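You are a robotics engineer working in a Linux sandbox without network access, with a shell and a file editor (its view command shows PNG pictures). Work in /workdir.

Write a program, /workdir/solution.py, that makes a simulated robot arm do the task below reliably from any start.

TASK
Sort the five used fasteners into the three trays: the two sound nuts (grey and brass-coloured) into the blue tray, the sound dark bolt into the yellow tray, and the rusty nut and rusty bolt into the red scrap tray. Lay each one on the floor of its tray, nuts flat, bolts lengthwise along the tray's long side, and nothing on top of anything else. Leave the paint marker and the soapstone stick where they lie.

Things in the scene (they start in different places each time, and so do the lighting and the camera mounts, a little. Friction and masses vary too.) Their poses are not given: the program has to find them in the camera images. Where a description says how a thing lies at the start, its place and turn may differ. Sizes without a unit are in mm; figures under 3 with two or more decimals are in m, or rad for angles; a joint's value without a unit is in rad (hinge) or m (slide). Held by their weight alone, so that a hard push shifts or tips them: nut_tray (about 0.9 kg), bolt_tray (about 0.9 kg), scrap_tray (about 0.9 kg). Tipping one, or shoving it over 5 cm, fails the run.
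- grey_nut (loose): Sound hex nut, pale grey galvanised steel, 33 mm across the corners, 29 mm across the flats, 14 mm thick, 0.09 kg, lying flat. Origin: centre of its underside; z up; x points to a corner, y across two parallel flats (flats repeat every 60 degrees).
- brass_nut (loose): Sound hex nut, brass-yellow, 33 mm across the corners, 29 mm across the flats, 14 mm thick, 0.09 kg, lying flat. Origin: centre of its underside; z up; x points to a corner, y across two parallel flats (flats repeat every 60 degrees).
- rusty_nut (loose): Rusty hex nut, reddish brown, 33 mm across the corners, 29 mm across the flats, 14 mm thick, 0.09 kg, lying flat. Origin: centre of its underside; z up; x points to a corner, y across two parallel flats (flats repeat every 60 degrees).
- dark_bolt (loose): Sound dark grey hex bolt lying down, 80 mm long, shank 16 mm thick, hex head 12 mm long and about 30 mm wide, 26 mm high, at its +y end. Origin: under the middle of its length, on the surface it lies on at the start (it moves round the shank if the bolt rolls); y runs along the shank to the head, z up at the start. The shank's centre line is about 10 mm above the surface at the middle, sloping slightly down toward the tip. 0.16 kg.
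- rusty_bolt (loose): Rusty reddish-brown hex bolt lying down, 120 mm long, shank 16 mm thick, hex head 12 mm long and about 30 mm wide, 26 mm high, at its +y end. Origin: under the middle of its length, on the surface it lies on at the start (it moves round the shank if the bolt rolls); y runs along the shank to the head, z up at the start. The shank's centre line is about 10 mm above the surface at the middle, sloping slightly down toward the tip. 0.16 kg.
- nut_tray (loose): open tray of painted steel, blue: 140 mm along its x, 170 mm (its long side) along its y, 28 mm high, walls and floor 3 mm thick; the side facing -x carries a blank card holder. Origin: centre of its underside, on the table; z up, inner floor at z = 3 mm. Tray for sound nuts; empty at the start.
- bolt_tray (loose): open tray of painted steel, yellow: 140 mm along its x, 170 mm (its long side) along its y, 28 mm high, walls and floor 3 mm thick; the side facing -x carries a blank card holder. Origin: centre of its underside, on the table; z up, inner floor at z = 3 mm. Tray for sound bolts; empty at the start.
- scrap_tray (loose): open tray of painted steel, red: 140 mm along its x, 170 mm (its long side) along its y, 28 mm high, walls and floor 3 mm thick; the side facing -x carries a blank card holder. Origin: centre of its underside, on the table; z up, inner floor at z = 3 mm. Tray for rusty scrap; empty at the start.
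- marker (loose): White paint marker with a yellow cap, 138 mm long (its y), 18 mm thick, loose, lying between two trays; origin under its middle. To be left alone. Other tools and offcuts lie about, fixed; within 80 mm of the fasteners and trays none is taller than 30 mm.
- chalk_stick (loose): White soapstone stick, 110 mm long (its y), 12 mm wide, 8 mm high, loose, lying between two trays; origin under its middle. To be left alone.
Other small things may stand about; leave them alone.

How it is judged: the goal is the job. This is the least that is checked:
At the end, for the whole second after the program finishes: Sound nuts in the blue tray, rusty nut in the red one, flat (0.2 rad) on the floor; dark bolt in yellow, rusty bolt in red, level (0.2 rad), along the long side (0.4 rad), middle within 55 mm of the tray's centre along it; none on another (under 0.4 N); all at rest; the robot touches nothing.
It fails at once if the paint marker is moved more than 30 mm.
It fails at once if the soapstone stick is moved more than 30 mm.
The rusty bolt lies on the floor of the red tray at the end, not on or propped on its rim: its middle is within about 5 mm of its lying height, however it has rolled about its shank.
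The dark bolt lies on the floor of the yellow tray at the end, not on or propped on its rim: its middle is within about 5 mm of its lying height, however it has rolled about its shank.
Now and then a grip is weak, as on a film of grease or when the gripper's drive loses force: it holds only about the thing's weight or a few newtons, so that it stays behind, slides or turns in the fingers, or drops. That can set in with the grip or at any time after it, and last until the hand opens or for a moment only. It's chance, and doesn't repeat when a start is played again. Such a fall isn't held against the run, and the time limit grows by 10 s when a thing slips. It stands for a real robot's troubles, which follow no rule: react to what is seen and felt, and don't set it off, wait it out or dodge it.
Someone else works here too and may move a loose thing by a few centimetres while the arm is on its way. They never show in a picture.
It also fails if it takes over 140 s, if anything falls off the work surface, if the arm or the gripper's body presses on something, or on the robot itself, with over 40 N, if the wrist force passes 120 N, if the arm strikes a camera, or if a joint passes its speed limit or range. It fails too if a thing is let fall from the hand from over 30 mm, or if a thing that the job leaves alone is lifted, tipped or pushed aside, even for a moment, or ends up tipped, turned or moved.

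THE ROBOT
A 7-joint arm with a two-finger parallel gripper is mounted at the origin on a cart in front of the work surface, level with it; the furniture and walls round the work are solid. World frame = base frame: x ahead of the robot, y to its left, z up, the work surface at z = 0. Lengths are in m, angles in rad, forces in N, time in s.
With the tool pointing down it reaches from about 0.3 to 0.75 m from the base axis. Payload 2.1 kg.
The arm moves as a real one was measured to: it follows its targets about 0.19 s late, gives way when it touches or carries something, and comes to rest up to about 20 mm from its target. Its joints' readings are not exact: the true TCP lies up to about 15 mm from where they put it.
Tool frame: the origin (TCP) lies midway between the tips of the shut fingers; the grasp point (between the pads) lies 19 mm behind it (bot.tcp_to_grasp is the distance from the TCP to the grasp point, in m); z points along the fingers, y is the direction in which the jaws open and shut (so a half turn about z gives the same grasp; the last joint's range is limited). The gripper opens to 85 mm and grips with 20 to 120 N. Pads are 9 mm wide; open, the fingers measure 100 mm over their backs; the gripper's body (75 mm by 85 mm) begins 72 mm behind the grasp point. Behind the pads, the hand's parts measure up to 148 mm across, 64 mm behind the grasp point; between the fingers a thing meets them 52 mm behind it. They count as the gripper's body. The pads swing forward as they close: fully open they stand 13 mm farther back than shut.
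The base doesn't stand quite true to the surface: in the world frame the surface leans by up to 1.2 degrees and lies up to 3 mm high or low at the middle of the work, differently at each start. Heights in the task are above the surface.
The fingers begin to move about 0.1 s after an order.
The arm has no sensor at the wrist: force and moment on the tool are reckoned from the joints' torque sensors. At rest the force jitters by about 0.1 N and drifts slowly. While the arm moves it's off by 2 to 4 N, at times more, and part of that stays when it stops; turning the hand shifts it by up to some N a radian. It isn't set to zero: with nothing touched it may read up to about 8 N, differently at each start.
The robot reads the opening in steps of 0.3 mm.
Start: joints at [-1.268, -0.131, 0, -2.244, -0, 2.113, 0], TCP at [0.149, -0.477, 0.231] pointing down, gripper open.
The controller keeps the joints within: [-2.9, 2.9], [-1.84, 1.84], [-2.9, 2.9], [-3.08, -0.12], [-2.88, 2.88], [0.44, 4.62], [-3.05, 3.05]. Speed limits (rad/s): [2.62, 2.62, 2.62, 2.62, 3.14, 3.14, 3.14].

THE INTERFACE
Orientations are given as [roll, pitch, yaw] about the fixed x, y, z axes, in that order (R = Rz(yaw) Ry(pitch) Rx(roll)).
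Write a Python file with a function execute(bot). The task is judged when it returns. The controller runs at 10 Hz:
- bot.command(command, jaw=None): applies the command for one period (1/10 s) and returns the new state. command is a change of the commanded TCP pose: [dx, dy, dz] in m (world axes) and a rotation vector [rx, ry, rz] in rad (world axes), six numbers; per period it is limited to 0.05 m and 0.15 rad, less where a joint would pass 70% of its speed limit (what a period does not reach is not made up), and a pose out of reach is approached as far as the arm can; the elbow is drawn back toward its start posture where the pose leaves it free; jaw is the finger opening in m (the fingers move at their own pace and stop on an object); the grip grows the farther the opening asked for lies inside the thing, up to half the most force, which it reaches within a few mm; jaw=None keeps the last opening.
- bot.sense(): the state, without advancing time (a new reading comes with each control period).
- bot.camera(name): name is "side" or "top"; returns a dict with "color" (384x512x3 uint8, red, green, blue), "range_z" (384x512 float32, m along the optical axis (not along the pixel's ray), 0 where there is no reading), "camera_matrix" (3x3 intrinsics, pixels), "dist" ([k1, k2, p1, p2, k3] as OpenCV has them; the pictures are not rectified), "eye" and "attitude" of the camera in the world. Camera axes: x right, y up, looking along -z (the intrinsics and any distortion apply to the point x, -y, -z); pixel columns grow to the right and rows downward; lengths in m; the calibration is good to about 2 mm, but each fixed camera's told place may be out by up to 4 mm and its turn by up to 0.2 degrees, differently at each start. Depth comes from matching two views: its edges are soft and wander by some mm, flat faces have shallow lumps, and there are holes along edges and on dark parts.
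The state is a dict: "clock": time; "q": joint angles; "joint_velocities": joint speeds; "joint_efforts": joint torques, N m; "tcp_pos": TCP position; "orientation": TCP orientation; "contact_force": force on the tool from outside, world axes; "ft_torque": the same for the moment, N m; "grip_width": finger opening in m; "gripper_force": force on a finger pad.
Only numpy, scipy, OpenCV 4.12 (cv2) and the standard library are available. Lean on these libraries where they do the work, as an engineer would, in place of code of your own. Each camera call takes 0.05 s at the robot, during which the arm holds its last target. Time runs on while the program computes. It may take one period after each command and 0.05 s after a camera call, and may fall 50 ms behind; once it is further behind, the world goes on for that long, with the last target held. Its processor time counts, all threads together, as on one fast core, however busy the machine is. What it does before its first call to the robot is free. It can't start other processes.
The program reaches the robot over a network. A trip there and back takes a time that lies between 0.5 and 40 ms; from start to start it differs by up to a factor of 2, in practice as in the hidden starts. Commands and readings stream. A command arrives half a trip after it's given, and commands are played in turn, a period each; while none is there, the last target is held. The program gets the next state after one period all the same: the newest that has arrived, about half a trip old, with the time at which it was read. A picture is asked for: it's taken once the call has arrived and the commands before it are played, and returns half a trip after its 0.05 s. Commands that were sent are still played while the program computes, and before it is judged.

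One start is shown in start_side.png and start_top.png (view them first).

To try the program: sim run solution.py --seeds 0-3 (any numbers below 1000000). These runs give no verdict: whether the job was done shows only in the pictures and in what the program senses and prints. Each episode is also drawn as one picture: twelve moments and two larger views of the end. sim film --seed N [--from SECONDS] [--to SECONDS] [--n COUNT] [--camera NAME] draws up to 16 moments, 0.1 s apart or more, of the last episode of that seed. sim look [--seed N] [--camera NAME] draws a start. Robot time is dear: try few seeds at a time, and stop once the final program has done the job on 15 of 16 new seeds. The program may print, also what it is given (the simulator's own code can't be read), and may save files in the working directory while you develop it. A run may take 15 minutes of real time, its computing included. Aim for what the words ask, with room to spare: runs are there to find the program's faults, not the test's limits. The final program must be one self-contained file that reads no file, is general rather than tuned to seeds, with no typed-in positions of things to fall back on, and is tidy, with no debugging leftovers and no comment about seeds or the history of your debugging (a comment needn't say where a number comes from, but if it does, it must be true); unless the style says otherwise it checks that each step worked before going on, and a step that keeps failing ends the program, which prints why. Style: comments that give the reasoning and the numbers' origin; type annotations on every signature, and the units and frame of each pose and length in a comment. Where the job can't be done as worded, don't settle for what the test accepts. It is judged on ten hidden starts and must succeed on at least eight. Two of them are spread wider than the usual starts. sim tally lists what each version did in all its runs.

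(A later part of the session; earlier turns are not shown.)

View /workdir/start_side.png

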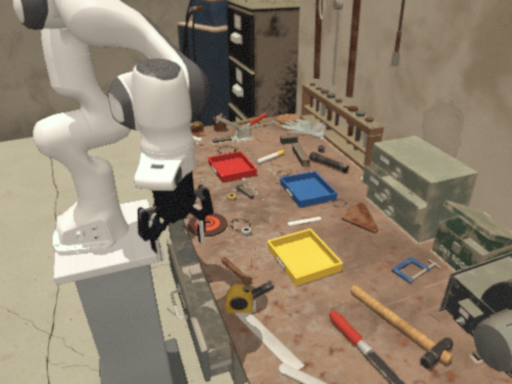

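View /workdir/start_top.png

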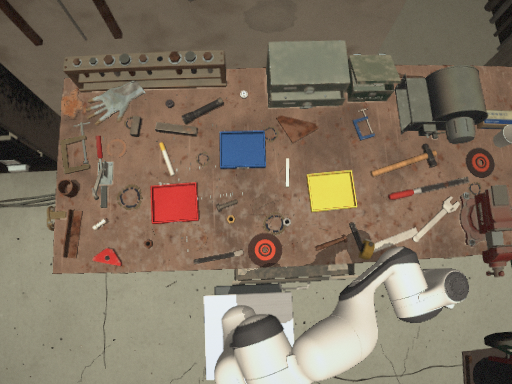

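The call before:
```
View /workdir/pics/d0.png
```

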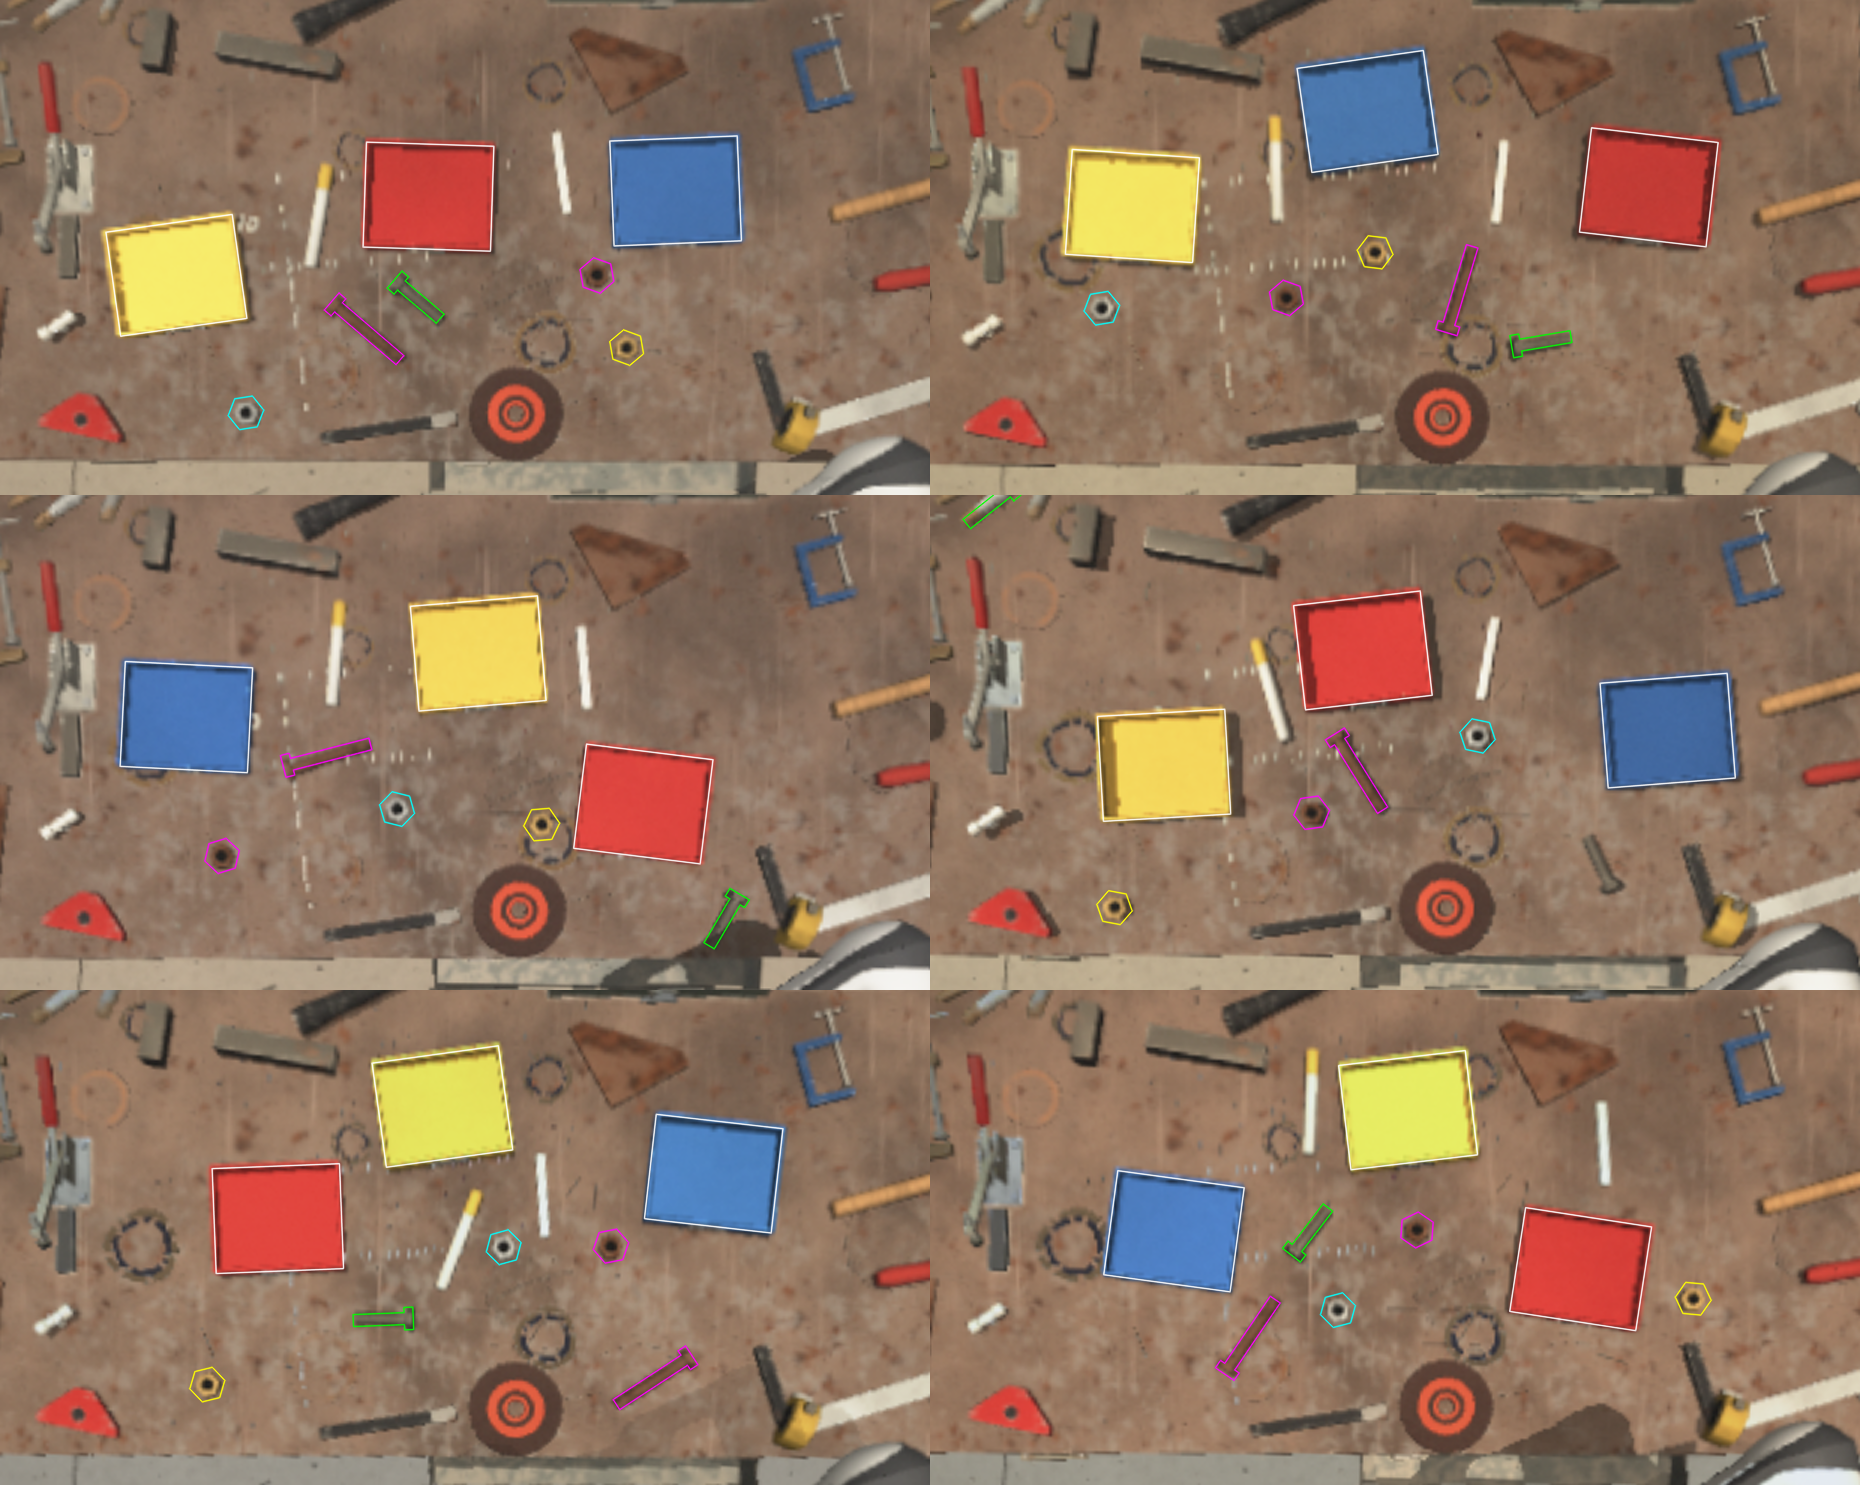

